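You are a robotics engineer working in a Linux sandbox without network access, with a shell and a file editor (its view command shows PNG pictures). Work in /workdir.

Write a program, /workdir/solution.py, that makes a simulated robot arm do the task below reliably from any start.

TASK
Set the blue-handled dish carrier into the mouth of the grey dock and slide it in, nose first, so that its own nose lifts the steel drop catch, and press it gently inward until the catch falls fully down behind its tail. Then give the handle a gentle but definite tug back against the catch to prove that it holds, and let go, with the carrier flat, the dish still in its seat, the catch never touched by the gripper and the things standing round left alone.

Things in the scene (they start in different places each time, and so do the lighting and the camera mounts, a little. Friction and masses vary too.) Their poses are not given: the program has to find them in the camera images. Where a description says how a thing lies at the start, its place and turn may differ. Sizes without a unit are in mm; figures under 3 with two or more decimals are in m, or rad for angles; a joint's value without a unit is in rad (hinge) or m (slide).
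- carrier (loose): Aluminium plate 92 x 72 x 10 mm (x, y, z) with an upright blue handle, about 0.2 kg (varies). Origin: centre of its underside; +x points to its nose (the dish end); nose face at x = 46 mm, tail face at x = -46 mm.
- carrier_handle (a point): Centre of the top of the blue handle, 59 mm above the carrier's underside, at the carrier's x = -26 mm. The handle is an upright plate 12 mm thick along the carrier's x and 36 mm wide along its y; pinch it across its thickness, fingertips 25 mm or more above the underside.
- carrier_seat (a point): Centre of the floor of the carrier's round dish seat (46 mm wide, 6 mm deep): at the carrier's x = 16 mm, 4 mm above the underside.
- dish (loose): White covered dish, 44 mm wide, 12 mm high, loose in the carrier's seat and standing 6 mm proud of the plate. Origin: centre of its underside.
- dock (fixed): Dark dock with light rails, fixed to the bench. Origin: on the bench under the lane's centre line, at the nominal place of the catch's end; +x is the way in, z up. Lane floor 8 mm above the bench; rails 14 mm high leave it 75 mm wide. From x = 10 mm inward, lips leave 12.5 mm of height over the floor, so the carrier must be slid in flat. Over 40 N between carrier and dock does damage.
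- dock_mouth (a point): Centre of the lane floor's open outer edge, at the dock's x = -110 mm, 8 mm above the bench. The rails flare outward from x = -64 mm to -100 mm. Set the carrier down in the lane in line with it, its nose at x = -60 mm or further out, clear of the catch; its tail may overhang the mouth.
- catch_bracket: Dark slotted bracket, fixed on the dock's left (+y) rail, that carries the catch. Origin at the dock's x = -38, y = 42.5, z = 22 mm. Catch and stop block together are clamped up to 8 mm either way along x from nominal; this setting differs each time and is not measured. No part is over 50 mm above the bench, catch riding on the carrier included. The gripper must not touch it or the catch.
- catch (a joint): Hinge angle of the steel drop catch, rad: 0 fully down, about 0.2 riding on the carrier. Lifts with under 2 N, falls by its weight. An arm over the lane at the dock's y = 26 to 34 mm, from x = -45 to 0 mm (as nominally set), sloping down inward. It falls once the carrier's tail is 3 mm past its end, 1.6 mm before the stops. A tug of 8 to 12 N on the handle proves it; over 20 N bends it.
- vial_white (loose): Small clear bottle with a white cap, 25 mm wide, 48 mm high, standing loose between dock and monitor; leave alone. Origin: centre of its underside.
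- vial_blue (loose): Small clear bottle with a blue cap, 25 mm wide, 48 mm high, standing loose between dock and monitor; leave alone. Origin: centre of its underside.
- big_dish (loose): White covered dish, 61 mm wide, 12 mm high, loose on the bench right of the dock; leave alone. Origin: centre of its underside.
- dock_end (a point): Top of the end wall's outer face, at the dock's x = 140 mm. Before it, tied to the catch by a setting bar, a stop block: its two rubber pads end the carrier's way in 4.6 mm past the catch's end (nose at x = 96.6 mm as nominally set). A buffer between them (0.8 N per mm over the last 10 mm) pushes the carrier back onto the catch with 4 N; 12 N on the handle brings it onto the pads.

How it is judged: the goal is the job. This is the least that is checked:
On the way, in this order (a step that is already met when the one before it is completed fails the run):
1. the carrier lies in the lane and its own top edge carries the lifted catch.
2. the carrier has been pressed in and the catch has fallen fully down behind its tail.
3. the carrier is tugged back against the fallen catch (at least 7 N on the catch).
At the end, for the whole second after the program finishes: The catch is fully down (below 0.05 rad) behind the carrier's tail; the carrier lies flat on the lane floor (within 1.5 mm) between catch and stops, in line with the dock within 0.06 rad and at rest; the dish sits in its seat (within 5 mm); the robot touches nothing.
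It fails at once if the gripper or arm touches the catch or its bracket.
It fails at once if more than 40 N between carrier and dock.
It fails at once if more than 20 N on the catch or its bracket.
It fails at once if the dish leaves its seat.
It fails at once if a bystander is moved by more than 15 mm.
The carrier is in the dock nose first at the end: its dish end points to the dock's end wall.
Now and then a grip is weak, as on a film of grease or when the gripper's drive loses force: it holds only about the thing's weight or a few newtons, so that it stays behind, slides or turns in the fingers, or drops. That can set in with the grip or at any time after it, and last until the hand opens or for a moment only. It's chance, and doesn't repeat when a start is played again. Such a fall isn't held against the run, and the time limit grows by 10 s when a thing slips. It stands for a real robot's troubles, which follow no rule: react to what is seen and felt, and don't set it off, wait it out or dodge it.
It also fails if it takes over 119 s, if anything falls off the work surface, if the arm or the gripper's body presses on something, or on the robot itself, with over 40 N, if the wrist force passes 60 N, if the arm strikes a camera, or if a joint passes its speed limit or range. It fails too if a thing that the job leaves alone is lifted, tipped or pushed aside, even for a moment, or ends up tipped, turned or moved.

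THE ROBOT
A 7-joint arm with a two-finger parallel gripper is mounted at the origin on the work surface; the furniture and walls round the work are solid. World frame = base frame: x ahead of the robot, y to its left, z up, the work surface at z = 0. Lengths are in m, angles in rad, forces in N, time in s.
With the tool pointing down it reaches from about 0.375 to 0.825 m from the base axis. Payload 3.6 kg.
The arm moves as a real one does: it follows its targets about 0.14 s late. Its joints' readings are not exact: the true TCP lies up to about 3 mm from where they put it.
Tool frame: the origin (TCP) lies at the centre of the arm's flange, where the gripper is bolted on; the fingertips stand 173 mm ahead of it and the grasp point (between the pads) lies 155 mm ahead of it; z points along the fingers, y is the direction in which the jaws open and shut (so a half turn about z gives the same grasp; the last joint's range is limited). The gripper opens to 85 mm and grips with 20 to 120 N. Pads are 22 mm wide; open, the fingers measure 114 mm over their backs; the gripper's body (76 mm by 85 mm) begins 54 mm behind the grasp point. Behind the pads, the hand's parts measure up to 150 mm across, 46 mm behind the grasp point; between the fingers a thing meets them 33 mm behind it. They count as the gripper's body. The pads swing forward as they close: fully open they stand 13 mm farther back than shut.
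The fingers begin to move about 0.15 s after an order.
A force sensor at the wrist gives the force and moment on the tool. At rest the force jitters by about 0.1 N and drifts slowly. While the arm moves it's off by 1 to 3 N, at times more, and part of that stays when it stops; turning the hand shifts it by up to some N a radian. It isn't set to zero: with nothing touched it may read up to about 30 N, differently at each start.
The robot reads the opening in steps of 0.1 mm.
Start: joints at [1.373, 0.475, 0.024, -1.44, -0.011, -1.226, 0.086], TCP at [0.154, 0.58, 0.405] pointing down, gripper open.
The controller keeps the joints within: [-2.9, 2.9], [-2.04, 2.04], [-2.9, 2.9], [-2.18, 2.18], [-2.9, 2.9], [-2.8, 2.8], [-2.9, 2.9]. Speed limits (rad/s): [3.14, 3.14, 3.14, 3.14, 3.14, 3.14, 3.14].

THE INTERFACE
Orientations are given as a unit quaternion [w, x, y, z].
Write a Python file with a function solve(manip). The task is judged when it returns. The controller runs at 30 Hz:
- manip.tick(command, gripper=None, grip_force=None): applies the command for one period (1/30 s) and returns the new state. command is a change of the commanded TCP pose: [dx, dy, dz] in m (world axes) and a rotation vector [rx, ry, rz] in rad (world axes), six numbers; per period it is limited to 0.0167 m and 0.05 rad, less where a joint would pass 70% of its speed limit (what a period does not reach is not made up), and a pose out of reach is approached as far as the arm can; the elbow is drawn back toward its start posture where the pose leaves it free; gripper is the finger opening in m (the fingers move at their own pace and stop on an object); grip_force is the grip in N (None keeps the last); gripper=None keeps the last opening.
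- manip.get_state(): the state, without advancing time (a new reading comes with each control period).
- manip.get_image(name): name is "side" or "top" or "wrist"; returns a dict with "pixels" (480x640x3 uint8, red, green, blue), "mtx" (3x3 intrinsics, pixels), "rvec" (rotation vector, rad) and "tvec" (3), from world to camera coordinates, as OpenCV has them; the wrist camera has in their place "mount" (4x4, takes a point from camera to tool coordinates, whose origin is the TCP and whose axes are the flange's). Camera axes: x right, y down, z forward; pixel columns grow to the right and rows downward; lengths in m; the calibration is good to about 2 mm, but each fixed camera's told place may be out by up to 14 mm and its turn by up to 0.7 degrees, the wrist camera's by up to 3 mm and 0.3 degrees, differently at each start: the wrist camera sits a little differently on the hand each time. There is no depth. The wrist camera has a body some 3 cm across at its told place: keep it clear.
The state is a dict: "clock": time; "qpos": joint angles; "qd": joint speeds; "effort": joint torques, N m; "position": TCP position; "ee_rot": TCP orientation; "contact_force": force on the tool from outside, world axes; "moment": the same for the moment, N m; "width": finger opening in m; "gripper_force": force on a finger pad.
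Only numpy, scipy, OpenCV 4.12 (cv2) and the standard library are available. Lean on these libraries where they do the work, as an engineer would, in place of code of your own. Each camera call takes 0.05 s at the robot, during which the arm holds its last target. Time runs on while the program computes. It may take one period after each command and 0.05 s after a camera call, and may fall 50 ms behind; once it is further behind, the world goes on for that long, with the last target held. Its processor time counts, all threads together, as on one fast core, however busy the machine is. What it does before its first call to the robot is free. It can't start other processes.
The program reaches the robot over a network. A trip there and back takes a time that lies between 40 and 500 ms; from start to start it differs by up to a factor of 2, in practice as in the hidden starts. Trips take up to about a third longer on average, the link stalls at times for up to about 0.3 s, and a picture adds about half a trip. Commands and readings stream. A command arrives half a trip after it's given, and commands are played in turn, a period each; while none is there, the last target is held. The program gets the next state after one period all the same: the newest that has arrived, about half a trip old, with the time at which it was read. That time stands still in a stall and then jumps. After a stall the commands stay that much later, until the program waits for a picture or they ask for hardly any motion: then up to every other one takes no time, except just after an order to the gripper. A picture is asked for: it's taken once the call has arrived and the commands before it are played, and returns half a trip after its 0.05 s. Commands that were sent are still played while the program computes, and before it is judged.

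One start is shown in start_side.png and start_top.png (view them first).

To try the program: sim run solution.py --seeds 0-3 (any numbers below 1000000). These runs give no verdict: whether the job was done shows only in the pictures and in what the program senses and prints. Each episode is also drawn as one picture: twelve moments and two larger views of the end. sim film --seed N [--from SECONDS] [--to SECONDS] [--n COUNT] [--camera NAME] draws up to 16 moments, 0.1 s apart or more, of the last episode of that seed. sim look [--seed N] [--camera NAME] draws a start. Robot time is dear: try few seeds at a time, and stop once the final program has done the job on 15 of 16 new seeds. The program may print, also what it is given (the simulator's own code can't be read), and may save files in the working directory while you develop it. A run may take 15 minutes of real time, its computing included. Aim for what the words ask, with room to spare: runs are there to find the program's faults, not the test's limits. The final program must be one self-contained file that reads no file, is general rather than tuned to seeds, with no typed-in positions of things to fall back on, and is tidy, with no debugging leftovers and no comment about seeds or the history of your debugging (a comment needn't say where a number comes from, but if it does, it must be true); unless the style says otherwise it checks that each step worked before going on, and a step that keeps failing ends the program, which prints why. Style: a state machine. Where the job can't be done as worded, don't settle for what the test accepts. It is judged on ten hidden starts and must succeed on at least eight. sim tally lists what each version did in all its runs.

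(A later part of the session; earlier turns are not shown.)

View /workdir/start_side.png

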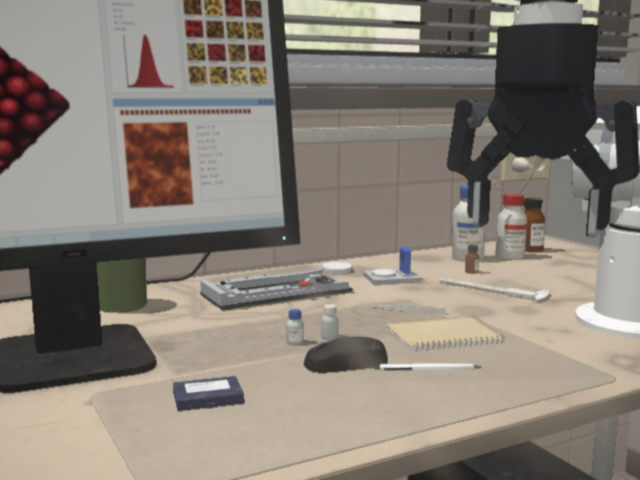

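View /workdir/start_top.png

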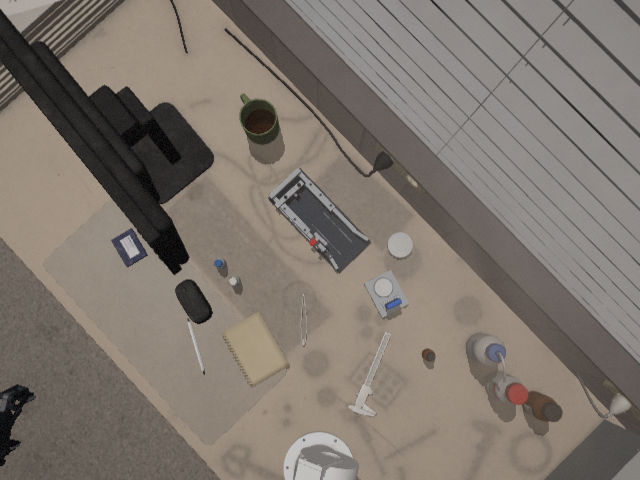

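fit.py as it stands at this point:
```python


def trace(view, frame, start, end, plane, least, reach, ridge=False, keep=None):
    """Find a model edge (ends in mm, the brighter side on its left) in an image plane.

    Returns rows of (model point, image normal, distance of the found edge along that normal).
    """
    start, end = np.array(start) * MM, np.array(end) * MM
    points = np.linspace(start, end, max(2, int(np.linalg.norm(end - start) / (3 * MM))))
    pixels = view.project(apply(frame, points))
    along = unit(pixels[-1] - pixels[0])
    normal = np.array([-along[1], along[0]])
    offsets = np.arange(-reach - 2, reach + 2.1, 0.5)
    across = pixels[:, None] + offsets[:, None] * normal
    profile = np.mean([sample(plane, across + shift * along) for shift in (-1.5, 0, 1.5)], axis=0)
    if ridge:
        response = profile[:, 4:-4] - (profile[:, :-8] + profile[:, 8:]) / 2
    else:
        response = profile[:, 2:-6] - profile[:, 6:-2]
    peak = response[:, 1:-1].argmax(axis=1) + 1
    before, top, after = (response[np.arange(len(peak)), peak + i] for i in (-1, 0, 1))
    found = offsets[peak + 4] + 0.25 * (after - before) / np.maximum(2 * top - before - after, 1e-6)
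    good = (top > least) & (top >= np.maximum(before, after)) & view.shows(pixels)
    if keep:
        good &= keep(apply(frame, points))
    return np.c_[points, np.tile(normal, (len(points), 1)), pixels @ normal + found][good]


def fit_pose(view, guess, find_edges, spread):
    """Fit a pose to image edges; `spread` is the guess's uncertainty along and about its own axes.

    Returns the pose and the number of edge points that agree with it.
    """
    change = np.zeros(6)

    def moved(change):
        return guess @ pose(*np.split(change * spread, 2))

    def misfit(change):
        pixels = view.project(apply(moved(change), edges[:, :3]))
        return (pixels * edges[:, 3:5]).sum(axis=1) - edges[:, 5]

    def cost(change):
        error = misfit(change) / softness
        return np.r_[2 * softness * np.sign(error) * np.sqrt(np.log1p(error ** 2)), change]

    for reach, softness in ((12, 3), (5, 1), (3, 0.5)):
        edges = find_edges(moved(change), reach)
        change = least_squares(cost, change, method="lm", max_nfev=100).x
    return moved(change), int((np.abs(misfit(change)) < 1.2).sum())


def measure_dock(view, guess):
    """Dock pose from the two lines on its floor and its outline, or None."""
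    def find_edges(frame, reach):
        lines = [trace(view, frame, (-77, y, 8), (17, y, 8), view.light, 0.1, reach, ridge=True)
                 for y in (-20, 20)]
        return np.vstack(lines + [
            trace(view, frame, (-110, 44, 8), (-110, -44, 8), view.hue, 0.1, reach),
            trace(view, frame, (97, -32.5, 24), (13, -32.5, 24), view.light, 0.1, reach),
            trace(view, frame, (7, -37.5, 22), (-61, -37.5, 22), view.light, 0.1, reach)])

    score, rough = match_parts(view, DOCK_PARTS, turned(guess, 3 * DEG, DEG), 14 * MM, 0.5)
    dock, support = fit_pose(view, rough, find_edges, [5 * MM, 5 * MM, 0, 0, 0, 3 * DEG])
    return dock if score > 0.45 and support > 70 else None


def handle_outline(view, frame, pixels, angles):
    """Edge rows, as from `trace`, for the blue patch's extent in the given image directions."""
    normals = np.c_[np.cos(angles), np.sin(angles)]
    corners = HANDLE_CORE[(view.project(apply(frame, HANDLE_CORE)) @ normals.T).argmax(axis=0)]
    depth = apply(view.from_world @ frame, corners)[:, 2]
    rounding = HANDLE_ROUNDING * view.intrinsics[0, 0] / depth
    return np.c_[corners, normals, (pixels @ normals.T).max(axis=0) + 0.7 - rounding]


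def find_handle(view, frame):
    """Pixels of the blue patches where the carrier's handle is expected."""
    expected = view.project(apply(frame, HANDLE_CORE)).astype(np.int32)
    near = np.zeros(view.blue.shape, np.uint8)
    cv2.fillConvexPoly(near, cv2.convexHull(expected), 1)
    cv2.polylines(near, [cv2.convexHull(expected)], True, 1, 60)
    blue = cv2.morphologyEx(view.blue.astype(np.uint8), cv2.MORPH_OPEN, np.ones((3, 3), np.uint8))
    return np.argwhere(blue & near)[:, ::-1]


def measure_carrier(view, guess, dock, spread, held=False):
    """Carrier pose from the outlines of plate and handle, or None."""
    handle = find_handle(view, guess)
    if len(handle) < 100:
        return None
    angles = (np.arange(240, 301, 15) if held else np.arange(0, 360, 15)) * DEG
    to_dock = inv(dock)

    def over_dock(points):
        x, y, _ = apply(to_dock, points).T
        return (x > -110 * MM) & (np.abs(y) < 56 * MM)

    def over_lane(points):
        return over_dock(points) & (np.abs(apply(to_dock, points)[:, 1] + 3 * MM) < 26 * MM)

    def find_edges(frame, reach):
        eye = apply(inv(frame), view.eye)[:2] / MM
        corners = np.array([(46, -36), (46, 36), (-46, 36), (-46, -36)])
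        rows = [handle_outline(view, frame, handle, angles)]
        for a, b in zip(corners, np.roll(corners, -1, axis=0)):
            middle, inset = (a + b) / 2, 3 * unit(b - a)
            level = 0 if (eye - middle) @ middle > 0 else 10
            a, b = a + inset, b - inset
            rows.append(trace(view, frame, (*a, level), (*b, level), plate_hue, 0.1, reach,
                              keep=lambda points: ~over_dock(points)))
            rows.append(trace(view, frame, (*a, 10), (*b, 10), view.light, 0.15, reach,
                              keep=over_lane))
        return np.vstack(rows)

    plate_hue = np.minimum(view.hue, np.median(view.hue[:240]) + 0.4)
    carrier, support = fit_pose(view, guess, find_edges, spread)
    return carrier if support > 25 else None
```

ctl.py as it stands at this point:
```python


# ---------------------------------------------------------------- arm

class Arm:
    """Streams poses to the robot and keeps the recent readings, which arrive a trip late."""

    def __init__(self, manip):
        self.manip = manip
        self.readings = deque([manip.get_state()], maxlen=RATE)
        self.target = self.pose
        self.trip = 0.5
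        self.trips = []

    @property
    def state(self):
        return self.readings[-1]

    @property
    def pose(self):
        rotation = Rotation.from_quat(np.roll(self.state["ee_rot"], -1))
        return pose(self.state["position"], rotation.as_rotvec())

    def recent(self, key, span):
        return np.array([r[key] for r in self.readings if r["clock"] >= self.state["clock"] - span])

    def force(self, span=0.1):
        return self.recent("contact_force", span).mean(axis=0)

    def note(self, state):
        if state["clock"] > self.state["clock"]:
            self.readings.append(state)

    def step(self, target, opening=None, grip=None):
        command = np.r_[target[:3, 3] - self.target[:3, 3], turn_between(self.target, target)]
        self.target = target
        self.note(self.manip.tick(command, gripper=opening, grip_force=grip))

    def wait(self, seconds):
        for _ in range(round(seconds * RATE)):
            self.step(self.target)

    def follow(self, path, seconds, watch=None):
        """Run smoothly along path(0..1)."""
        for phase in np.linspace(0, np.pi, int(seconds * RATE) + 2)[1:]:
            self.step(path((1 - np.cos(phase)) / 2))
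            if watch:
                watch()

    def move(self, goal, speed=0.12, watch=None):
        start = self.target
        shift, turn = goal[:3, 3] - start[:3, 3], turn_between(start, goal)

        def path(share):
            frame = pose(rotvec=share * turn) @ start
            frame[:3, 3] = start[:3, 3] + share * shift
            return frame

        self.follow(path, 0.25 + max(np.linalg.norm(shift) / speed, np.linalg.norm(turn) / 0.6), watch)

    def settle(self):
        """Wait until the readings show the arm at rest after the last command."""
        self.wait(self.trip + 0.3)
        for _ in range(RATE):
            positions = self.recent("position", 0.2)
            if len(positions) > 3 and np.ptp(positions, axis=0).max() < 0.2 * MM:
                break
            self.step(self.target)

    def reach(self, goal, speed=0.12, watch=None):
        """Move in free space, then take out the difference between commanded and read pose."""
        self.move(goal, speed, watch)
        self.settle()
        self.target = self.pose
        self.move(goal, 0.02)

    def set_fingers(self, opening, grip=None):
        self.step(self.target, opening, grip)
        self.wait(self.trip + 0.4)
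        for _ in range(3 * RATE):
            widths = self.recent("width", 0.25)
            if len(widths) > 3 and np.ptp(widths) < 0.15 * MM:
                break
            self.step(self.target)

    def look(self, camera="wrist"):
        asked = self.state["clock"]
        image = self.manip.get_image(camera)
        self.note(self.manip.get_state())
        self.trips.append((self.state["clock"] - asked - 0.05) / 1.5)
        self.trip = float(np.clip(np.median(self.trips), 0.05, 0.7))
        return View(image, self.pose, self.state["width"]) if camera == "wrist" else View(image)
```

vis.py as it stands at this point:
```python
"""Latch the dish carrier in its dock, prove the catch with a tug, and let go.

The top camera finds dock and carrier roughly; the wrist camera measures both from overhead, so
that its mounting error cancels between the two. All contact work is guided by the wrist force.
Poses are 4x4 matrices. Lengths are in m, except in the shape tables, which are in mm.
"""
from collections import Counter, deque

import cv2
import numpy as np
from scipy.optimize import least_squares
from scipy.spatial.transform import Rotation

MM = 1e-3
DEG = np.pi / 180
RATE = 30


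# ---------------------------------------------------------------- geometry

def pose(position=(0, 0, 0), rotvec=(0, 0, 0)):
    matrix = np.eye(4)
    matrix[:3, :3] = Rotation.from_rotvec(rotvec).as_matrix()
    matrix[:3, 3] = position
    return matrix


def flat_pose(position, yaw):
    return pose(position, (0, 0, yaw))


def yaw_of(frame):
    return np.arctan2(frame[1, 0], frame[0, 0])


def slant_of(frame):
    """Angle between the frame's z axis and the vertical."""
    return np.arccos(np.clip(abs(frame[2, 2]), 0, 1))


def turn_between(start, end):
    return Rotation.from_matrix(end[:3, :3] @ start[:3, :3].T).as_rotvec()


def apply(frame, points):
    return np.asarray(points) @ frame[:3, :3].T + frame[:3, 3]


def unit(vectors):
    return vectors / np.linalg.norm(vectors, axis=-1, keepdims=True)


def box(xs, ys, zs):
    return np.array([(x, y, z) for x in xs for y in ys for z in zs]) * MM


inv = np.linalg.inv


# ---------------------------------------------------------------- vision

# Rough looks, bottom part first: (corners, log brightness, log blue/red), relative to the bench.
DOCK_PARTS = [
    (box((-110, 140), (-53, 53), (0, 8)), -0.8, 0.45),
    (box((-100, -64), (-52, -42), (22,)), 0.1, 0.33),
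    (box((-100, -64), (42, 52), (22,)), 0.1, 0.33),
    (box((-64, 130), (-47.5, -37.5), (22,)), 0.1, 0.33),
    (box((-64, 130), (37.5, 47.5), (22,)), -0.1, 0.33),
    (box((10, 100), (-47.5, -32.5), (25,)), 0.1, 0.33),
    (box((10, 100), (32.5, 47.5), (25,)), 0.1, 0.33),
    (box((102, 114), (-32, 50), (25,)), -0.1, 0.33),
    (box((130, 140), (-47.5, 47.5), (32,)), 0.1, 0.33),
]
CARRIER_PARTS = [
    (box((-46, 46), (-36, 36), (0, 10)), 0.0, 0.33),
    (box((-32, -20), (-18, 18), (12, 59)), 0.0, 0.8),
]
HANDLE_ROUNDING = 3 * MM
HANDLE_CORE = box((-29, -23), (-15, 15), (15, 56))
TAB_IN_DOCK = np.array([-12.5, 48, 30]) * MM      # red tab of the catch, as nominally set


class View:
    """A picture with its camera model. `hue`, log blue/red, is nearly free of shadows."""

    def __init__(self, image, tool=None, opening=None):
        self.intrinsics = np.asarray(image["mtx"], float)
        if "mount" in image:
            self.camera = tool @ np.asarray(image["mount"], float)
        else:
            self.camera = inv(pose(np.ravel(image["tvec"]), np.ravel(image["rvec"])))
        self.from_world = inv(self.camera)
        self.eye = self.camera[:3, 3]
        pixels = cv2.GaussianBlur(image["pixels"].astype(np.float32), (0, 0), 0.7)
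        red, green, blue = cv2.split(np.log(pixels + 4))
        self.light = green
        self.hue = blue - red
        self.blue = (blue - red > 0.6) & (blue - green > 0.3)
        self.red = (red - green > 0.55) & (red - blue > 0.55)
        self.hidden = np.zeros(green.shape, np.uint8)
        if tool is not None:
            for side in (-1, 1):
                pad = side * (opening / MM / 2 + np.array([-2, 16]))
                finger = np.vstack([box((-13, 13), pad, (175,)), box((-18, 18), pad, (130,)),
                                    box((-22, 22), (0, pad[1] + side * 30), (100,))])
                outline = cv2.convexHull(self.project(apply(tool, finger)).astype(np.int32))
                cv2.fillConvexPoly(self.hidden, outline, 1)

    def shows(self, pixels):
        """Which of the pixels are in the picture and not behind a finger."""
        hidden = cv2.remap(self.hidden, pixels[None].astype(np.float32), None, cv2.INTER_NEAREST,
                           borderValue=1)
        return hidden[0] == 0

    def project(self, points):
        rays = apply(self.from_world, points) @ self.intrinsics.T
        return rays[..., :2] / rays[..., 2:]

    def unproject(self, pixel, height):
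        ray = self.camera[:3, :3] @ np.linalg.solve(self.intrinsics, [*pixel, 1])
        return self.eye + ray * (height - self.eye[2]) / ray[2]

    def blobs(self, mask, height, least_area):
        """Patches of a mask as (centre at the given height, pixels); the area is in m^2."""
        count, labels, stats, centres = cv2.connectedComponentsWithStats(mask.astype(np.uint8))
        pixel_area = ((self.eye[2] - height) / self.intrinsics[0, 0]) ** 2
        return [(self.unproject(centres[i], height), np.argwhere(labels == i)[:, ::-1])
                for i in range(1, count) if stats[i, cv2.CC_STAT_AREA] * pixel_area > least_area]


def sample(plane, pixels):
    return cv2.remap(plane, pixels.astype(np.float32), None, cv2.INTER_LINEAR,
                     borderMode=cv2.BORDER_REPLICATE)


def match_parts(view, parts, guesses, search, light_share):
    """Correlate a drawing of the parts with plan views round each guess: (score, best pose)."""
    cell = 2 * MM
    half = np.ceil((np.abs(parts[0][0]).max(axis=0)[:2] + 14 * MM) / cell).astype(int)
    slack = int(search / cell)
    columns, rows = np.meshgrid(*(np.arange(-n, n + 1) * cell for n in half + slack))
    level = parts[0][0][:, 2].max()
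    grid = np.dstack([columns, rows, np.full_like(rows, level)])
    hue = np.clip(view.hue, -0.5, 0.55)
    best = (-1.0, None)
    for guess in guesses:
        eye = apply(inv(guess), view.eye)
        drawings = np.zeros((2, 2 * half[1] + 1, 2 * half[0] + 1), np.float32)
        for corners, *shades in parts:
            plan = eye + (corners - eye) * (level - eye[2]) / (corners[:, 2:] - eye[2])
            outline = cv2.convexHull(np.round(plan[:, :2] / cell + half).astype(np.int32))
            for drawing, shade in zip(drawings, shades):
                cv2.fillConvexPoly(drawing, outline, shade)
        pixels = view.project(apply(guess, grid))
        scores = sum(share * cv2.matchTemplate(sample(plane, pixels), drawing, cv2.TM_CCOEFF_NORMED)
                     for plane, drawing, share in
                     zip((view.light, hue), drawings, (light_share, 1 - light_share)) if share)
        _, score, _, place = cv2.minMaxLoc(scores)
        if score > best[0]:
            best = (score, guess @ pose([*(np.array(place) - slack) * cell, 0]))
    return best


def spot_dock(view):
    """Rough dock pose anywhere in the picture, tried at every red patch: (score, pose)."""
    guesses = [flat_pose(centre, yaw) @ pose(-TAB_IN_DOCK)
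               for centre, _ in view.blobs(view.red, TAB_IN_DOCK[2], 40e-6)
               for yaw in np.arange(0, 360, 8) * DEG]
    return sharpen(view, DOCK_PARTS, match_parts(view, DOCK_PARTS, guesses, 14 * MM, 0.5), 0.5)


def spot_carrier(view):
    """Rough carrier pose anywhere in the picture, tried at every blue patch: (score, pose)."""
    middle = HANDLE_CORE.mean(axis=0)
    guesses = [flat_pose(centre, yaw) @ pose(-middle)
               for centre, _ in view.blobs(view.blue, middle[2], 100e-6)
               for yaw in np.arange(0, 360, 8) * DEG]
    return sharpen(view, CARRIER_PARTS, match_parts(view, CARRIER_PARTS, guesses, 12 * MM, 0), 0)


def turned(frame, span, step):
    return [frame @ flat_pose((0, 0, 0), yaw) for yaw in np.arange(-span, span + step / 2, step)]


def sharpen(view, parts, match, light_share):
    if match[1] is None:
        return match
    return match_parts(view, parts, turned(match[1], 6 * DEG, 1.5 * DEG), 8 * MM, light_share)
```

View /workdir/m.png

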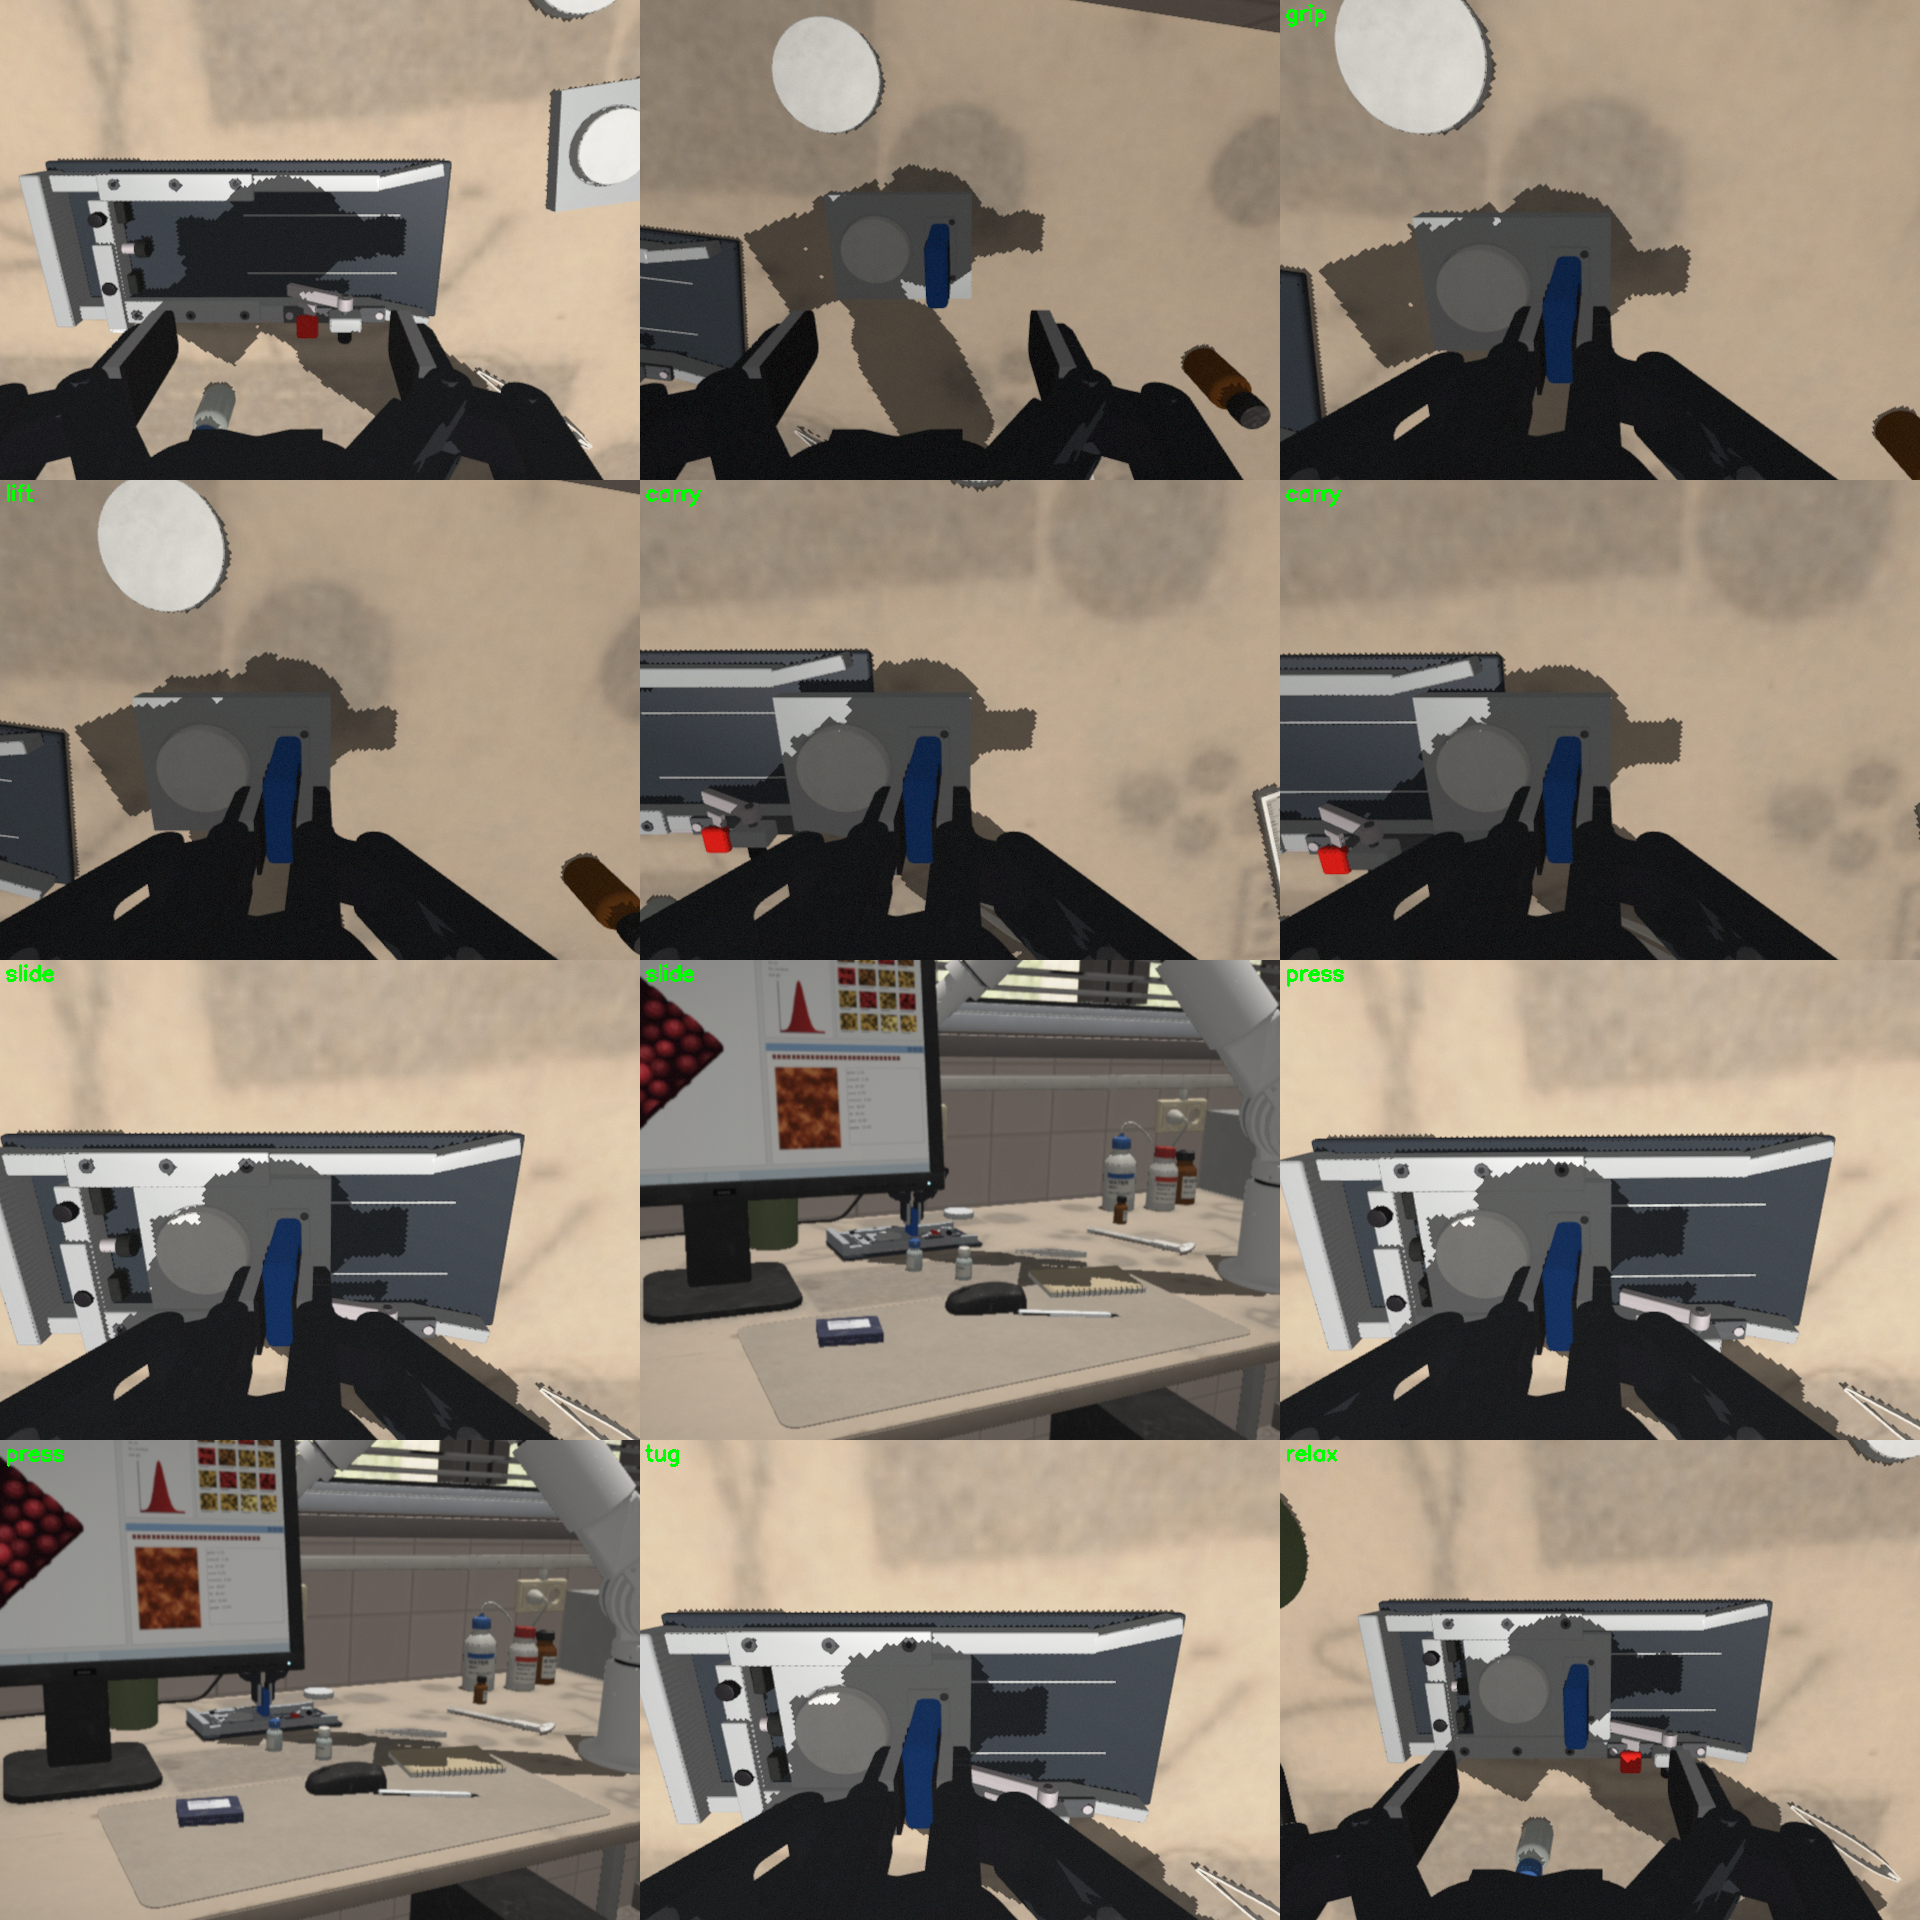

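```bash
cd /workdir; python3 - <<'E'
s=open('fit.py').read()
s=s.replace("def measure_carrier(view, guess, dock, spread, held=False):","def measure_carrier(view, guess, dock, spread):")
s=s.replace('''"""Carrier pose from the outlines of plate and handle, or None."""''','''"""Fit the outlines of plate and handle: (pose, number of edge points that agree)."""''')
s=s.replace("""    if len(handle) < 100:
        return None
    angles = (np.arange(240, 301, 15) if held else np.arange(0, 360, 15)) * DEG
""","""    if len(handle) < 100:
        return guess, 0
""")
s=s.replace("handle, angles)","handle)").replace("pixels, angles):","pixels):").replace('''extent in the given image directions."""
''','''extent in all image directions."""
    angles = np.arange(0, 360, 15) * DEG
''')
s=s.replace("""    carrier, support = fit_pose(view, guess, find_edges, spread)
    return carrier if support > 25 else None
""",'''    return fit_pose(view, guess, find_edges, spread)


def locate_carrier(view, guess, dock):
    """Pose of a carrier that lies somewhere near the guess, flat or not; None if it is not seen."""
    middle = HANDLE_CORE.mean(axis=0)
    expected = apply(guess, middle)
    fits = []
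    for centre, _ in view.blobs(view.blue, expected[2], 200e-6):
        if np.linalg.norm(centre - expected) < 0.15:
            start = flat_pose(centre, yaw_of(guess)) @ pose(-middle)
            _, matched = match_parts(view, CARRIER_PARTS, turned(start, 60 * DEG, 4 * DEG), 16 * MM, 0)
            fits += [measure_carrier(view, frame, dock, SPREAD_FREE)
                     for frame in [matched] + turned(start, 10 * DEG, 10 * DEG)]
    carrier, support = max(fits, key=lambda fit: fit[1], default=(None, 0))
    if support < LEAST_SUPPORT:
        return None
    level = FLOOR if (inv(dock) @ carrier)[0, 3] > -112 * MM and carrier[2, 3] > 0 else 0
    flat = flat_pose((*carrier[:2, 3], level), yaw_of(carrier))
    flat, flat_support = measure_carrier(view, flat, dock, SPREAD_FLAT)
    lies_flat = slant_of(carrier) < 3 * DEG and abs(carrier[2, 3] - level) < 8 * MM
    return flat if lies_flat or flat_support > 0.9 * support else carrier
''')
s=s.replace("level = FLOOR if (inv(dock) @ carrier)[0, 3] > -112 * MM and carrier[2, 3] > 0 else 0","level = FLOOR if over_floor(carrier, dock) else 0")
s=s.replace('''def locate_carrier(''','''def over_floor(carrier, dock):
    x, y, _ = (inv(dock) @ carrier)[:3, 3]
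    return x > -112 * MM and abs(y) < 10 * MM


def locate_carrier(''')
s=s.replace("[5 * MM, 5 * MM, 0, 0, 0, 3 * DEG]","SPREAD_FLAT")
s=s.replace("def trace(","""SPREAD_FLAT = np.array([5 * MM, 5 * MM, 0, 0, 0, 3 * DEG])
SPREAD_FREE = np.array([8 * MM, 8 * MM, 6 * MM, 6 * DEG, 6 * DEG, 6 * DEG])
SPREAD_HELD = np.array([2 * MM, 5 * MM, 5 * MM, 4 * DEG, 0.7 * DEG, 0.7 * DEG])
LEAST_SUPPORT = 36


def trace(""",1)
s=s.replace("the brighter side on its left","the higher values on its left")
open('fit.py','w').write(s)

s=open('ctl.py').read()
s=s.replace('''class Arm:''','''SHOULDER = np.array([0, 0, 0.248])
WRIST_IN_TOOL = np.array([0, 0, -0.143])
FOLDED_SPAN = 0.4195        # shoulder to wrist with the elbow at its limit


def spare_reach(tool):
    """How much nearer to the base axis the tool could be brought."""
    wrist = apply(tool, WRIST_IN_TOOL) - SHOULDER
    return np.hypot(*wrist[:2]) - np.sqrt(max(FOLDED_SPAN ** 2 - wrist[2] ** 2, 0))


def outward(frame, distance):
    return pose(distance * unit(frame[:3, 3] * [1, 1, 0])) @ frame


def raised(frame, height):
    return pose((0, 0, height)) @ frame


class Arm:''')
s=s.replace('''        shift, turn = goal[:3, 3] - start[:3, 3], turn_between(start, goal)
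''','''        shift, turn = goal[:3, 3] - start[:3, 3], turn_between(start, goal)
        least = min(spare_reach(start), spare_reach(goal), 5 * MM)
''').replace('''            return frame

''','''            return outward(frame, max(0, least - spare_reach(frame)))

''').replace('''    def move(self, goal, speed=0.12, watch=None):
''','''    def move(self, goal, speed=0.12, watch=None):
        """Move in a straight line, bowed outward where that would pass too near the base."""
''')
open('ctl.py','w').write(s)
E
cat > job.py <<'E'


# ---------------------------------------------------------------- the job

# Keep-out for the wrist camera: the room's wall, and the plug and cable that stand out from it.
WALL_NORMAL = unit(np.array([1.0, -1.0, 0.0]))
WALL_DISTANCE = 0.585
WALL_MARGIN = 12 * MM
PLUG_DEPTH = 45 * MM
CAMERA_RADIUS = 15 * MM
SWING_RADIUS = 0.41         # the hand swings in close to the base, inside the furniture

POINTING_DOWN = pose(rotvec=(np.pi, 0, 0))
GRASP_DEPTH = 0.155
GRASP_ON_CARRIER = np.array([-26, 0, 50]) * MM
VIEW_OPENING, GRASP_OPENING = 70 * MM, 34 * MM
GRIP_FORCE = 60
HOVER = 60 * MM
CARRY_HEIGHT = 31 * MM      # of the carrier's underside; the rails end at 22 mm
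NOSE = 46 * MM
WEIGHT = 2.2
FLOOR_LOAD = 3.0            # on the lane floor while sliding, the carrier's weight included
PRESS_FORCE, TUG_FORCE, JAM_FORCE = 12.5, 10.0, 12.0
MOST_TRIES = 4


class Setback(Exception):
    """A step did not work; `state` is where the job takes up again."""

    def __init__(self, reason, state):
        super().__init__(reason)
        self.state = state


def grasp_pose(lean):
    """Tool in the carrier's frame: jaws along x, camera on the right, hand leaning to the left."""
    return (flat_pose(GRASP_ON_CARRIER, -np.pi / 2) @ POINTING_DOWN
            @ pose(rotvec=(0, lean, 0)) @ pose((0, 0, -GRASP_DEPTH)))


class Job:
    """State machine: each state is a method that returns the next one, or raises a Setback."""

    def __init__(self, manip):
        self.arm = Arm(manip)
        self.dock = self.carrier = None
        self.camera_in_tool = None
        self.hold = None            # tool in the carrier's frame
        self.seen_in_hand = None    # carrier in the tool's frame, as seen just after the grip
        self.held_width = None
        self.free_force = None      # wrist reading with the carrier hanging free
        self.must_shift = False
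        self.press_force = PRESS_FORCE

    def run(self):
        state, setbacks = self.survey, Counter()
        while state:
            try:
                state = state()
            except Setback as setback:
                name = state.__name__
                setbacks[name] += 1
                print(f"{self.arm.state['clock']:.1f} s, {name}: {setback}")
                if setbacks[name] >= MOST_TRIES:
                    print(f"Giving up: '{name}' keeps failing.")
                    return
                state = setback.state

    # ---- planning

    def in_dock(self, nose, height):
        """Carrier pose on the lane's centre line."""
        return self.dock @ pose((nose - NOSE, 0, height))

    def in_lane(self):
        return over_floor(self.carrier, self.dock) and abs(self.carrier[2, 3] - FLOOR) < 1e-6

    def wall_gap(self, tool):
        return WALL_DISTANCE - WALL_NORMAL @ apply(tool, self.camera_in_tool) - CAMERA_RADIUS

    def lean_for(self, carrier, gap):
        """Least lean that keeps the camera this far from the wall."""
        leans = np.arange(0, 21) * DEG
        return next((a for a in leans if self.wall_gap(carrier @ grasp_pose(a)) >= gap), leans[-1])

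    def choose_grasp(self):
        """Lean as far as the wall demands and the reach allows; if these clash, shift first."""
        places = [self.carrier] + ([] if self.in_lane() else [self.in_dock(-63 * MM, FLOOR)])
        wanted = max(self.lean_for(self.carrier, WALL_MARGIN),
                     self.lean_for(self.in_dock(100 * MM, FLOOR), PLUG_DEPTH + WALL_MARGIN))
        lean = next((a for a in np.arange(wanted, 0, -DEG)
                     if all(spare_reach(place @ grasp_pose(a)) > 4 * MM for place in places)), 0)
        self.must_shift = self.wall_gap(self.carrier @ grasp_pose(lean)) < WALL_MARGIN / 2
        return grasp_pose(wanted if self.must_shift else lean)

    # ---- sensing

    def nose(self):
        """The held carrier's nose along the dock."""
        return (inv(self.dock) @ self.arm.pose @ inv(self.hold))[0, 3] + NOSE

    def load(self, span=0.1):
        """Force of the dock on the held carrier, in the dock's axes."""
        return (self.arm.force(span) - self.free_force) @ self.dock[:3, :3]

    def feel_grip(self):
        width = self.arm.state["width"]
        if width < self.held_width - 3 * MM:
            raise Setback("the handle has left the fingers", self.let_go)
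        if width > self.held_width + 2.5 * MM or self.arm.recent("gripper_force", 0.1).max() < 20:
            raise Setback("the grip has gone weak", self.put_down)

    def feel_carry(self):
        self.feel_grip()
        if np.linalg.norm(self.arm.force() - self.arm.force(1.0)) > 7:
            raise Setback("the carrier met something on the way", self.put_down)

    def see_grip(self):
        view = self.arm.look()
        self.feel_grip()
        expected = self.arm.pose @ self.seen_in_hand
        seen, support = measure_carrier(view, expected, self.dock, SPREAD_HELD)
        slip = inv(expected) @ seen
        if (support < LEAST_SUPPORT or abs(slip[1, 3]) > 2 * MM or abs(slip[2, 3]) > 3.5 * MM
                or slant_of(slip) > 2 * DEG):
            raise Setback("the carrier has slipped in the fingers", self.put_down)

    def glide(self, speed, rest):
        """One period along the lane, giving way to the rails and bearing lightly on the floor.

        The hand stays within a few mm of the pose `rest` across the lane and in height.
        """
        self.feel_grip()
        _, side, floor = self.load()
        give = np.clip(np.array([side, floor - FLOOR_LOAD]) * 0.08 / self.arm.delay, -1.5, 1.5) * MM
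        axes, target = self.dock[:3, :3], self.arm.target.copy()
        offset = (target[:3, 3] - rest[:3, 3]) @ axes + np.r_[speed, give] / RATE
        offset[1:] = np.clip(offset[1:], -4 * MM, 4 * MM)
        target[:3, 3] = rest[:3, 3] + axes @ offset
        self.arm.step(target)

    def servo(self, force, gain, rest):
        """One period toward a force on the handle, positive inward; the gain is in m per N."""
        step = np.clip((force + self.load()[0]) * gain, -3 * MM, 3 * MM)
        self.glide(step / self.arm.delay, rest)

    # ---- states

    def survey(self):
        view = self.arm.look("top")
        dock_score, self.dock = spot_dock(view)
        carrier_score, self.carrier = spot_carrier(view)
        if min(dock_score, carrier_score) < 0.6:
            raise Setback("dock or carrier not found from above", self.survey)
        return self.swing_in

    def swing_in(self):
        start = self.arm.target
        bearings = [np.arctan2(frame[1, 3], frame[0, 3]) for frame in (start, self.dock)]
        yaws = [bearings[0] - 40 * DEG, yaw_of(self.dock) - np.pi / 2]

        def arc(share):
            bearing, yaw = (np.interp(share, (0, 1), ends) for ends in (bearings, yaws))
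            place = (SWING_RADIUS * np.cos(bearing), SWING_RADIUS * np.sin(bearing), start[2, 3])
            return flat_pose(place, yaw) @ POINTING_DOWN

        self.arm.step(start, VIEW_OPENING)
        self.arm.move(arc(0), 0.18)
        self.arm.follow(arc, 2.6)
        self.arm.settle()
        return self.sight_dock

    def sight_dock(self):
        """Take the top camera's error out of both rough poses."""
        guesses = turned(self.dock, 4 * DEG, 2 * DEG)
        score, dock = match_parts(self.arm.look(), DOCK_PARTS, guesses, 50 * MM, 0.5)
        if score < 0.5:
            raise Setback("the wrist camera does not see the dock", self.sight_dock)
        self.carrier = pose(dock[:3, 3] - self.dock[:3, 3]) @ self.carrier
        self.dock = dock
        return self.gauge_dock

    def gauge_dock(self):
        above = self.in_dock(45 * MM, HOVER)
        self.arm.move(above @ grasp_pose(self.lean_for(above, PLUG_DEPTH + WALL_MARGIN)))
        self.arm.settle()
        dock = measure_dock(self.arm.look(), self.dock)
        if dock is None:
            raise Setback("the dock's edges do not fit", self.gauge_dock)
        self.dock = dock
        return self.gauge_carrier

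    def gauge_carrier(self):
        self.arm.move(raised(self.carrier @ self.choose_grasp(), HOVER))
        self.arm.settle()
        carrier = locate_carrier(self.arm.look(), self.carrier, self.dock)
        if carrier is None:
            raise Setback("the carrier is not where it was expected", self.search)
        if slant_of(carrier) > 25 * DEG:
            raise Setback("the carrier lies too steeply to be gripped", self.gauge_carrier)
        surprise = np.linalg.norm((carrier - self.carrier)[:2, 3])
        self.carrier = carrier
        if surprise > 25 * MM:
            raise Setback("the carrier lies off to one side, looking again", self.gauge_carrier)
        return self.grip

    def search(self):
        self.arm.move(raised(outward(self.arm.target, -20 * MM), 70 * MM))
        self.arm.settle()
        view = self.arm.look()
        carrier = locate_carrier(view, self.carrier, self.dock)
        if carrier is None:
            score, spotted = spot_carrier(view)
            carrier = spotted if score > 0.7 else self.carrier
        self.carrier = carrier
        return self.gauge_carrier

    def grip(self):
        arm, grasp = self.arm, self.choose_grasp()
        goal = self.carrier @ grasp
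        arm.step(arm.target, GRASP_OPENING)
        arm.reach(self.carrier @ raised(grasp, 36 * MM))
        arm.move(goal, 0.05)
        arm.settle()
        self.free_force = arm.force(0.2) - [0, 0, WEIGHT]
        self.hold = grasp
        self.hold[1:3, 3] = (inv(self.carrier) @ arm.pose)[1:3, 3]
        arm.set_fingers(0, GRIP_FORCE)
        self.held_width = arm.state["width"]
        if not 9 * MM < self.held_width < 14.5 * MM or arm.state["gripper_force"] < 20:
            raise Setback("the fingers have no firm hold on the handle", self.let_go)
        view = arm.look()
        seen, support = measure_carrier(view, arm.pose @ inv(self.hold), self.dock, SPREAD_HELD)
        self.seen_in_hand = inv(arm.pose) @ seen
        if self.in_lane():
            return self.slide
        if support < LEAST_SUPPORT:
            raise Setback("the carrier does not sit in the fingers as planned", self.let_go)
        return self.lift

    def lift(self):
        sag = NOSE * np.sin(slant_of(self.carrier))
        height = max(CARRY_HEIGHT + sag - self.carrier[2, 3], 8 * MM)
        self.arm.move(raised(self.arm.target, height), 0.04, self.feel_grip)
        self.arm.wait(0.3)
        self.see_grip()
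        return self.shift if self.must_shift else self.carry

    def shift(self):
        """Bring the carrier away from the wall, to grip it afresh with less lean."""
        self.arm.move(pose(-35 * MM * WALL_NORMAL) @ self.arm.target, 0.05, self.feel_carry)
        return self.put_down

    def carry(self):
        arm = self.arm
        noses = np.arange(-74, -61) * MM
        nose = next((x for x in noses if spare_reach(self.in_dock(x, FLOOR) @ self.hold) > 4 * MM),
                    noses[-1])
        x, y, _ = (inv(self.dock) @ self.carrier)[:3, 3]
        short_of_dock = -118 * MM
        if x + NOSE < short_of_dock - 15 * MM:
            aside = y * (nose - short_of_dock) / (nose - x - NOSE)
            halt = self.in_dock(short_of_dock, CARRY_HEIGHT) @ pose((0, aside, 0)) @ self.hold
            arm.move(outward(halt, max(0, 5 * MM - spare_reach(halt))), 0.09, self.feel_carry)
            arm.wait(0.2)
            self.see_grip()
        arm.reach(self.in_dock(nose, CARRY_HEIGHT) @ self.hold, 0.06, self.feel_carry)
        self.see_grip()
        return self.set_down

    def set_down(self):
        arm = self.arm
        self.free_force = arm.force(0.2)
        on_floor = raised(arm.target, FLOOR - CARRY_HEIGHT)
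        arm.move(raised(on_floor, 3 * MM), 0.02, self.feel_carry)
        arm.settle()
        if np.linalg.norm(self.load()) < 1.5:
            self.free_force = arm.force(0.2)
        while self.load()[2] < 1.5:
            if arm.target[2, 3] < on_floor[2, 3] - 8 * MM:
                raise Setback("the lane floor was not felt", self.let_go)
            self.feel_grip()
            arm.step(raised(arm.target, -1.1 * MM / arm.delay / RATE))
        if arm.pose[2, 3] > on_floor[2, 3] + 7 * MM:
            raise Setback("the carrier came to rest above the lane floor", self.let_go)
        return self.slide

    def slide(self):
        """Slide in until just short of the buffer, slowly where the lane narrows."""
        rest = self.arm.target
        for _ in range(30 * RATE):
            nose = (inv(self.dock) @ self.arm.target @ inv(self.hold))[0, 3] + NOSE
            if nose > 80 * MM:
                return self.press
            if -self.load()[0] > JAM_FORCE or np.linalg.norm(self.load()) > 2 * JAM_FORCE:
                break
            narrows = nose < -58 * MM or 2 * MM < nose < 18 * MM
            self.glide(min((6 if narrows else 11) * MM / self.arm.delay, 20 * MM), rest)
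        self.back_off(rest)
        raise Setback("the carrier jams in the lane", self.let_go)

    def back_off(self, rest):
        for _ in range(RATE):
            self.glide(-10 * MM, rest)
        self.arm.settle()

    def press(self):
        rest = self.arm.target
        for _ in range(20 * RATE):
            self.servo(self.press_force + 2.5, 0.3 * MM, rest)
            inward, side, floor = self.load(0.3) * [-1, 1, 1]
            rubbing = min(0.4 * (abs(side) + max(floor - FLOOR_LOAD, 0)), 1.5)
            if inward > self.press_force + rubbing:
                if self.nose() > 83 * MM:
                    return self.tug
                break
        self.back_off(rest)
        raise Setback("the carrier does not reach the stops", self.let_go)

    def tug(self):
        rest, at_stops = self.arm.target, self.nose()
        for _ in range(20 * RATE):
            self.servo(-TUG_FORCE - 0.5, (0.16 if self.load()[0] < -2 else 0.1) * MM, rest)
            if self.nose() < at_stops - 12 * MM:
                self.press_force += 2
                raise Setback("the catch has not fallen", self.press)
            if self.load(0.5)[0] > TUG_FORCE - 0.7:
                print(f"The catch holds a tug of {self.load(0.5)[0]:.1f} N, "
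                      f"{(at_stops - self.nose()) / MM:.1f} mm back from the stops.")
                return self.release
        raise Setback("the tug does not build up", self.let_go)

    def release(self):
        self.arm.move(pose(2.5 * MM * self.dock[:3, 0]) @ self.arm.target, 0.004)
        self.let_go()
        return self.verify

    def verify(self):
        self.arm.settle()
        view = self.arm.look()
        carrier = locate_carrier(view, self.carrier, self.dock)
        tabs = [apply(inv(self.dock), centre) - TAB_IN_DOCK
                for centre, _ in view.blobs(view.red, TAB_IN_DOCK[2], 40e-6)]
        if carrier is None or not tabs:
            self.arm.move(raised(self.arm.target, 15 * MM))
            raise Setback("carrier or catch cannot be made out", self.verify)
        self.carrier = carrier
        catch_end = min(tabs, key=np.linalg.norm)[0]
        gap = (inv(self.dock) @ carrier)[0, 3] - NOSE - catch_end
        if not self.in_lane() or gap < -3 * MM:
            raise Setback("the carrier does not lie flat behind the catch", self.gauge_carrier)
        print(f"Done: the carrier lies flat, its tail {gap / MM:.1f} mm from the catch's end.")
        return None

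    def put_down(self):
        """Lower the carrier onto whatever is under it."""
        arm = self.arm
        arm.wait(0.2)
        view = arm.look()
        expected = arm.pose @ self.seen_in_hand
        seen, support = max((measure_carrier(view, raised(expected, -drop), self.dock, SPREAD_HELD)
                             for drop in np.arange(0, 30, 8) * MM), key=lambda fit: fit[1])
        carrier = arm.pose @ inv(self.hold)
        if support >= LEAST_SUPPORT:
            carrier = carrier @ inv(expected) @ seen
        x, y, height = (inv(self.dock) @ carrier)[:3, 3]
        level = FLOOR if x + NOSE > -110 * MM and abs(y) < 90 * MM else 0
        lowest, hanging = arm.target[2, 3] - height + level, arm.force()[2]
        while arm.target[2, 3] > lowest and arm.force()[2] < hanging + 4:
            arm.step(raised(arm.target, -min(7 * MM / arm.delay, 20 * MM) / RATE))
        return self.let_go

    def let_go(self):
        arm = self.arm
        arm.set_fingers(GRASP_OPENING)
        left = arm.pose @ inv(self.hold)
        level = FLOOR if over_floor(left, self.dock) else 0
        self.carrier = flat_pose((*left[:2, 3], level), yaw_of(left))
        arm.move(raised(arm.target, level + HOVER - left[2, 3]), 0.08)
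        arm.step(arm.target, VIEW_OPENING)
        return self.gauge_carrier


def solve(manip):
    Job(manip).run()
E
python3 - <<'E'
s=open('/workdir/ctl.py').read()
s=s.replace('''    @property
    def pose(self):''','''    @property
    def delay(self):
        """Time from a command until its effect is read."""
        return self.trip + 0.3

    @property
    def pose(self):''').replace("self.wait(self.trip + 0.3)","self.wait(self.delay)").replace("self.wait(self.trip + 0.4)","self.wait(self.delay + 0.2)")
open('/workdir/ctl.py','w').write(s)
s=open('/workdir/vis.py').read()
s=s.replace("HANDLE_ROUNDING =","FLOOR = 8 * MM\nHANDLE_ROUNDING =")
open('/workdir/vis.py','w').write(s)
E
cat > dbg2.py <<'E'
def solve(m):
    m=_Rec(m); j=Job(m); T=[]
    def wrap(n):
        f=getattr(j,n)
        def g():
            m.tag=n; T.append('%s %.0f'%(n,j.arm.state['clock'])); return f()
        g.__name__=n; setattr(j,n,g)
    for n in 'survey sight_dock gauge_dock gauge_carrier search grip lift shift carry set_down slide press tug release verify put_down let_go'.split(): wrap(n)
    global measure_carrier
    mc=measure_carrier
    def measure_carrier(v,g,d,s):
        p,n=mc(v,g,d,s)
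        if s is SPREAD_HELD: e=inv(g)@p; T.append('(%d %s %.1f)'%(n,np.round(e[:3,3]*1e3,1),slant_of(e)/DEG))
        return p,n
    try: j.run()
    finally:
        print(' '.join(T)); R=j.dock[:3,:3]
        print('trip %.2f lean %.0f q4 %.3f gap %.3f'%(j.arm.trip,slant_of(j.hold)/DEG,min(s['qpos'][3] for s in m.L),min(j.wall_gap(pose(s['position'],Rotation.from_quat(np.roll(s['ee_rot'],-1)).as_rotvec())) for s in m.L[::5])))
        o=[]
        for t in 'set_down slide press tug release verify'.split():
            F=np.array([(s['contact_force']-j.free_force)@R for s in m.L if s['tag']==t])
            if len(F): o.append('%s %s..%s'%(t,F.min(0).round(1),F.max(0).round(1)))
        print(' | '.join(o))
        m.save(dock=j.dock,H=j.hold,F0=j.free_force)
E
cat > mk.sh <<'E'
cat vis.py fit.py ctl.py job.py > solution.py; cat solution.py dbg.py dbg2.py > logged.py
E
sh mk.sh; cat > t4.py <<'E'
from solution import *
import pickle,time
np.set_printoptions(precision=2,suppress=True,linewidth=170)
D=pickle.load(open('d/r518233.pkl','rb'));d=D['dock'];H=D['H']
def tool(s): return pose(s['position'],Rotation.from_quat(s['ee_rot'],scalar_first=True).as_rotvec())
def sh(p): return p[:3,3]*1e3,Rotation.from_matrix(p[:3,:3]).as_euler('xyz',True)
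for im,s,t in D['I'][3:]:
    if 'mount' not in im: continue
    v=View(im,tool(s),s['width']);g=tool(s)@inv(H)
    if s['width']<.02:
        p,n=measure_carrier(v,g,d,SPREAD_HELD);print(t,n,*sh(inv(g)@p))
    else:
        t0=time.time();p=locate_carrier(v,raised(g,-.06),d);print(t,*sh(inv(d)@p),time.time()-t0,[1e3*(apply(inv(d),c)-TAB_IN_DOCK) for c,_ in v.blobs(v.red,.03,4e-5)])
E
python3 t4.py
```

```text
 [-218.72  -63.03   -0.  ] [0.   0.   8.72] 0.11866164207458496 [array([-439.48,  -56.39,   -0.  ])]
grip 78 [-0.61 -0.39  1.55] [0.42 0.05 0.21]
lift 78 [-0.59 -0.4   1.46] [0.33 0.05 0.15]
carry 60 [-0.58 -0.42  1.66] [ 0.47 -0.03  0.11]
carry 63 [-0.56 -0.41  1.58] [ 0.45 -0.03  0.11]
slide 42 [-0.74 -0.26  2.89] [0.22 0.04 0.12]
press 40 [-0.77  1.09  3.61] [-0.19  0.    0.15]
tug 42 [-0.56 -1.02  3.56] [-1.23 -0.11 -0.24]
relax [38.07  0.9   8.  ] [ 0.    0.   -0.18] 0.12611865997314453 [array([-8.79, -0.24, -0.  ])]
```

```bash
cd /workdir; python3 - <<'E'
s=open('job.py').read()
s=s.replace('''        guesses = turned(self.dock, 4 * DEG, 2 * DEG)
        score, dock = match_parts(self.arm.look(), DOCK''','''        view, guesses = self.arm.look(), turned(self.dock, 4 * DEG, 2 * DEG)
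        self.camera_in_tool = apply(inv(self.arm.pose), view.eye)
        score, dock = match_parts(view, DOCK''')
open('job.py','w').write(s)
E
sh mk.sh; sim run logged.py --seeds 0; sim run logged.py --seeds 21;  sim run logged.py --seeds 15
```

```text
seed 0: ran (71.73 s, 0.7 s of it while the program computed)
  peaks (forces smoothed over 0.04 s; joint_speed as a share of its limit): {'wrist_N': 14.39, 'joint_speed': 0.24}
  printed:
    The catch holds a tug of 9.3 N, 6.2 mm back from the stops.
    Done: the carrier lies flat, its tail 0.5 mm from the catch's end.
    survey 0 sight_dock 6 gauge_dock 7 gauge_carrier 12 grip 16 (78 [-1.2 -0.2  1.1] 0.5) lift 22 (79 [-0.   0.3 -0.4] 0.3) carry 24 (63 [-0.   0.8 -0. ] 1.7) (63 [-0.   1.4 -0.9] 1.8) set_down 30 slide 33 press 46 tug 55 release 65 let_go 66 verify 68
    trip 0.45 lean 0 q4 -1.987 gap 0.018
    set_down [-1.1 -0.3 -0.6]..[0.5 0.8 2.3] | slide [-5.1 -0.8 -0.8]..[0.2 2.2 5.8] | press [-14.3  -1.1  -0.7]..[-0.2  2.6  5.6] | tug [-14.5  -2.5  -0.7]..[9.5 2.5 5.7] | release [ 9.1 -0.6  2.6]..[9.7 0.1 3.2] | verify [-0.5 -0.6  1.4]..[0.4 0.5 2.9]
    /workdir/d/r541418.pkl
seed 0 drawn, picture: /workdir/pics/film_4_0.png
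1 run
seed 21: ran (114.42 s, 1.35 s of it while the program computed)
  peaks (forces smoothed over 0.04 s; joint_speed as a share of its limit): {'wrist_N': 27.26, 'joint_speed': 0.27}
  printed:
    47.6 s, slide: the carrier jams in the lane
    66.5 s, slide: the carrier jams in the lane
    84.9 s, slide: the carrier jams in the lane
    93.1 s, lift: the grip has gone weak
    112.8 s, slide: the carrier jams in the lane
    Giving up: 'slide' keeps failing.
    survey 0 sight_dock 6 gauge_dock 6 gauge_carrier 10 grip 14 (69 [-0.5  0.6  0.5] 0.8) lift 20 (69 [ 0.  -0.1 -0. ] 0.2) shift 21 put_down 23 (70 [-0.  -0.1  0.1] 0.2) (70 [-0.1 -0.   8.2] 0.2) (70 [-0.   0.1 15.9] 0.2) (69 [-0.1  0.2 24.4] 1.4) let_go 26 gauge_carrier 28 grip 30 (77 [-0.5  0.2  0.7] 1.1) lift 35 (76 [-0.  -0.3  0.1] 0.4) carry 37 (69 [-0.1 -0.2  0.4] 0.0) (61 [-0.1 -0.2  0.4] 0.1) set_down 41 slide 45 let_go 48 gauge_carrier 49 grip 51 (62 [-0.6 -0.2  0.5] 0.7) lift 56 (59 [-0.   0.   0.1] 0.1) carry 58 (61 [ 0.1  0.1 -0.2] 0.1) set_down 61 slide 64 let_go 66 gauge_carrier 68 grip 70 (62 [-0.6  0.2  0.4] 0.9) lift 75 (57 [-0.1  0.  -0.1] 0.1) carry 76 (60 [-0.   0.1 -0.2] 0.2) set_down 79 slide 83 let_go 85 gauge_carrier 87 grip 88 (63 [-0.6 -0.1  0.4] 0.4) lift 93 put_down 93 (63 [-0.1 -0.7 -1.9] 0.1) (63 [ 1.  -0.6  6. ] 0.1) (48 [ 1.4 -0.3  3.5] 10.9) (50 [2.5 1.8 9.4] 4.5) let_go 94 gauge_carrier 96 grip 98 (62 [-0.7  0.2  0.2] 0.5) lift 103 (59 [-0.1  0.1  0. ] 0.2) carry 104 (61 [-0.   0.  -0.2] 0.1) set_down 107 slide 110
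    trip 0.26 lean 0 q4 -2.116 gap 0.011
    set_down [-1.1 -0.7 -0.7]..[0.6 0.6 3.1] | slide [-9.1 -0.9  3. ]..[ 3.   8.2 28.2]
    /workdir/d/r556907.pkl
seed 21 drawn, picture: /workdir/pics/film_5_21.png
1 run
seed 15: stopped at 104.07 s: the force at the wrist passed 60 N (104.07 s, 0.97 s of it while the program computed)
  peaks (forces smoothed over 0.04 s; joint_speed as a share of its limit): {'wrist_N': 60.46, 'joint_speed': 0.35}
  printed:
    33.0 s, slide: the carrier jams in the lane
    52.3 s, slide: the carrier jams in the lane
    The catch holds a tug of 9.3 N, 6.0 mm back from the stops.
    96.8 s, verify: the carrier does not lie flat behind the catch
    survey 0 sight_dock 6 gauge_dock 6 gauge_carrier 10 grip 15 (71 [ 2.4 -0.9  1.9] 0.4) lift 20 (71 [-0.1 -0.2  0.1] 0.1) carry 21 (60 [ 0.  -0.1  0.1] 0.1) (52 [-0.  -0.3  0.3] 0.1) set_down 27 slide 31 let_go 33 gauge_carrier 35 grip 37 (52 [ 1.9 -0.4  1.4] 0.5) lift 42 (49 [-0.1 -0.1  0.2] 0.2) carry 43 (54 [ 0.1  0.  -0.3] 0.2) set_down 46 slide 49 let_go 52 gauge_carrier 54 grip 56 (56 [ 2.  -0.5  0.4] 1.3) lift 61 (51 [-0.  -0.   0.1] 0.0) carry 63 (54 [ 0. -0.  0.] 0.1) set_down 66 slide 68 press 76 tug 81 release 93 let_go 94 verify 95 gauge_carrier 97 grip 99 (43 [ 1.6 -1.3 -0.8] 1.8) lift 103
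    trip 0.25 lean 0 q4 -2.178 gap 0.038
    set_down [-1.9 -0.8 -1.1]..[0.8 1.2 6.2] | slide [-13.2  -2.1  -7. ]..[ 4.7  7.3 30.6] | press [-14.8  -0.6  -0.9]..[-0.3  4.3 10.1] | tug [-16.8  -6.  -13.6]..[ 9.3  6.2 13.4] | release [ 8.3 -2.3  3.1]..[ 9.5 -0.7  4. ] | verify [-0.4 -0.5  1.4]..[0.7 0.6 2.4]
    /workdir/d/r523821.pkl
seed 15 drawn, picture: /workdir/pics/film_6_15.png
1 run
```

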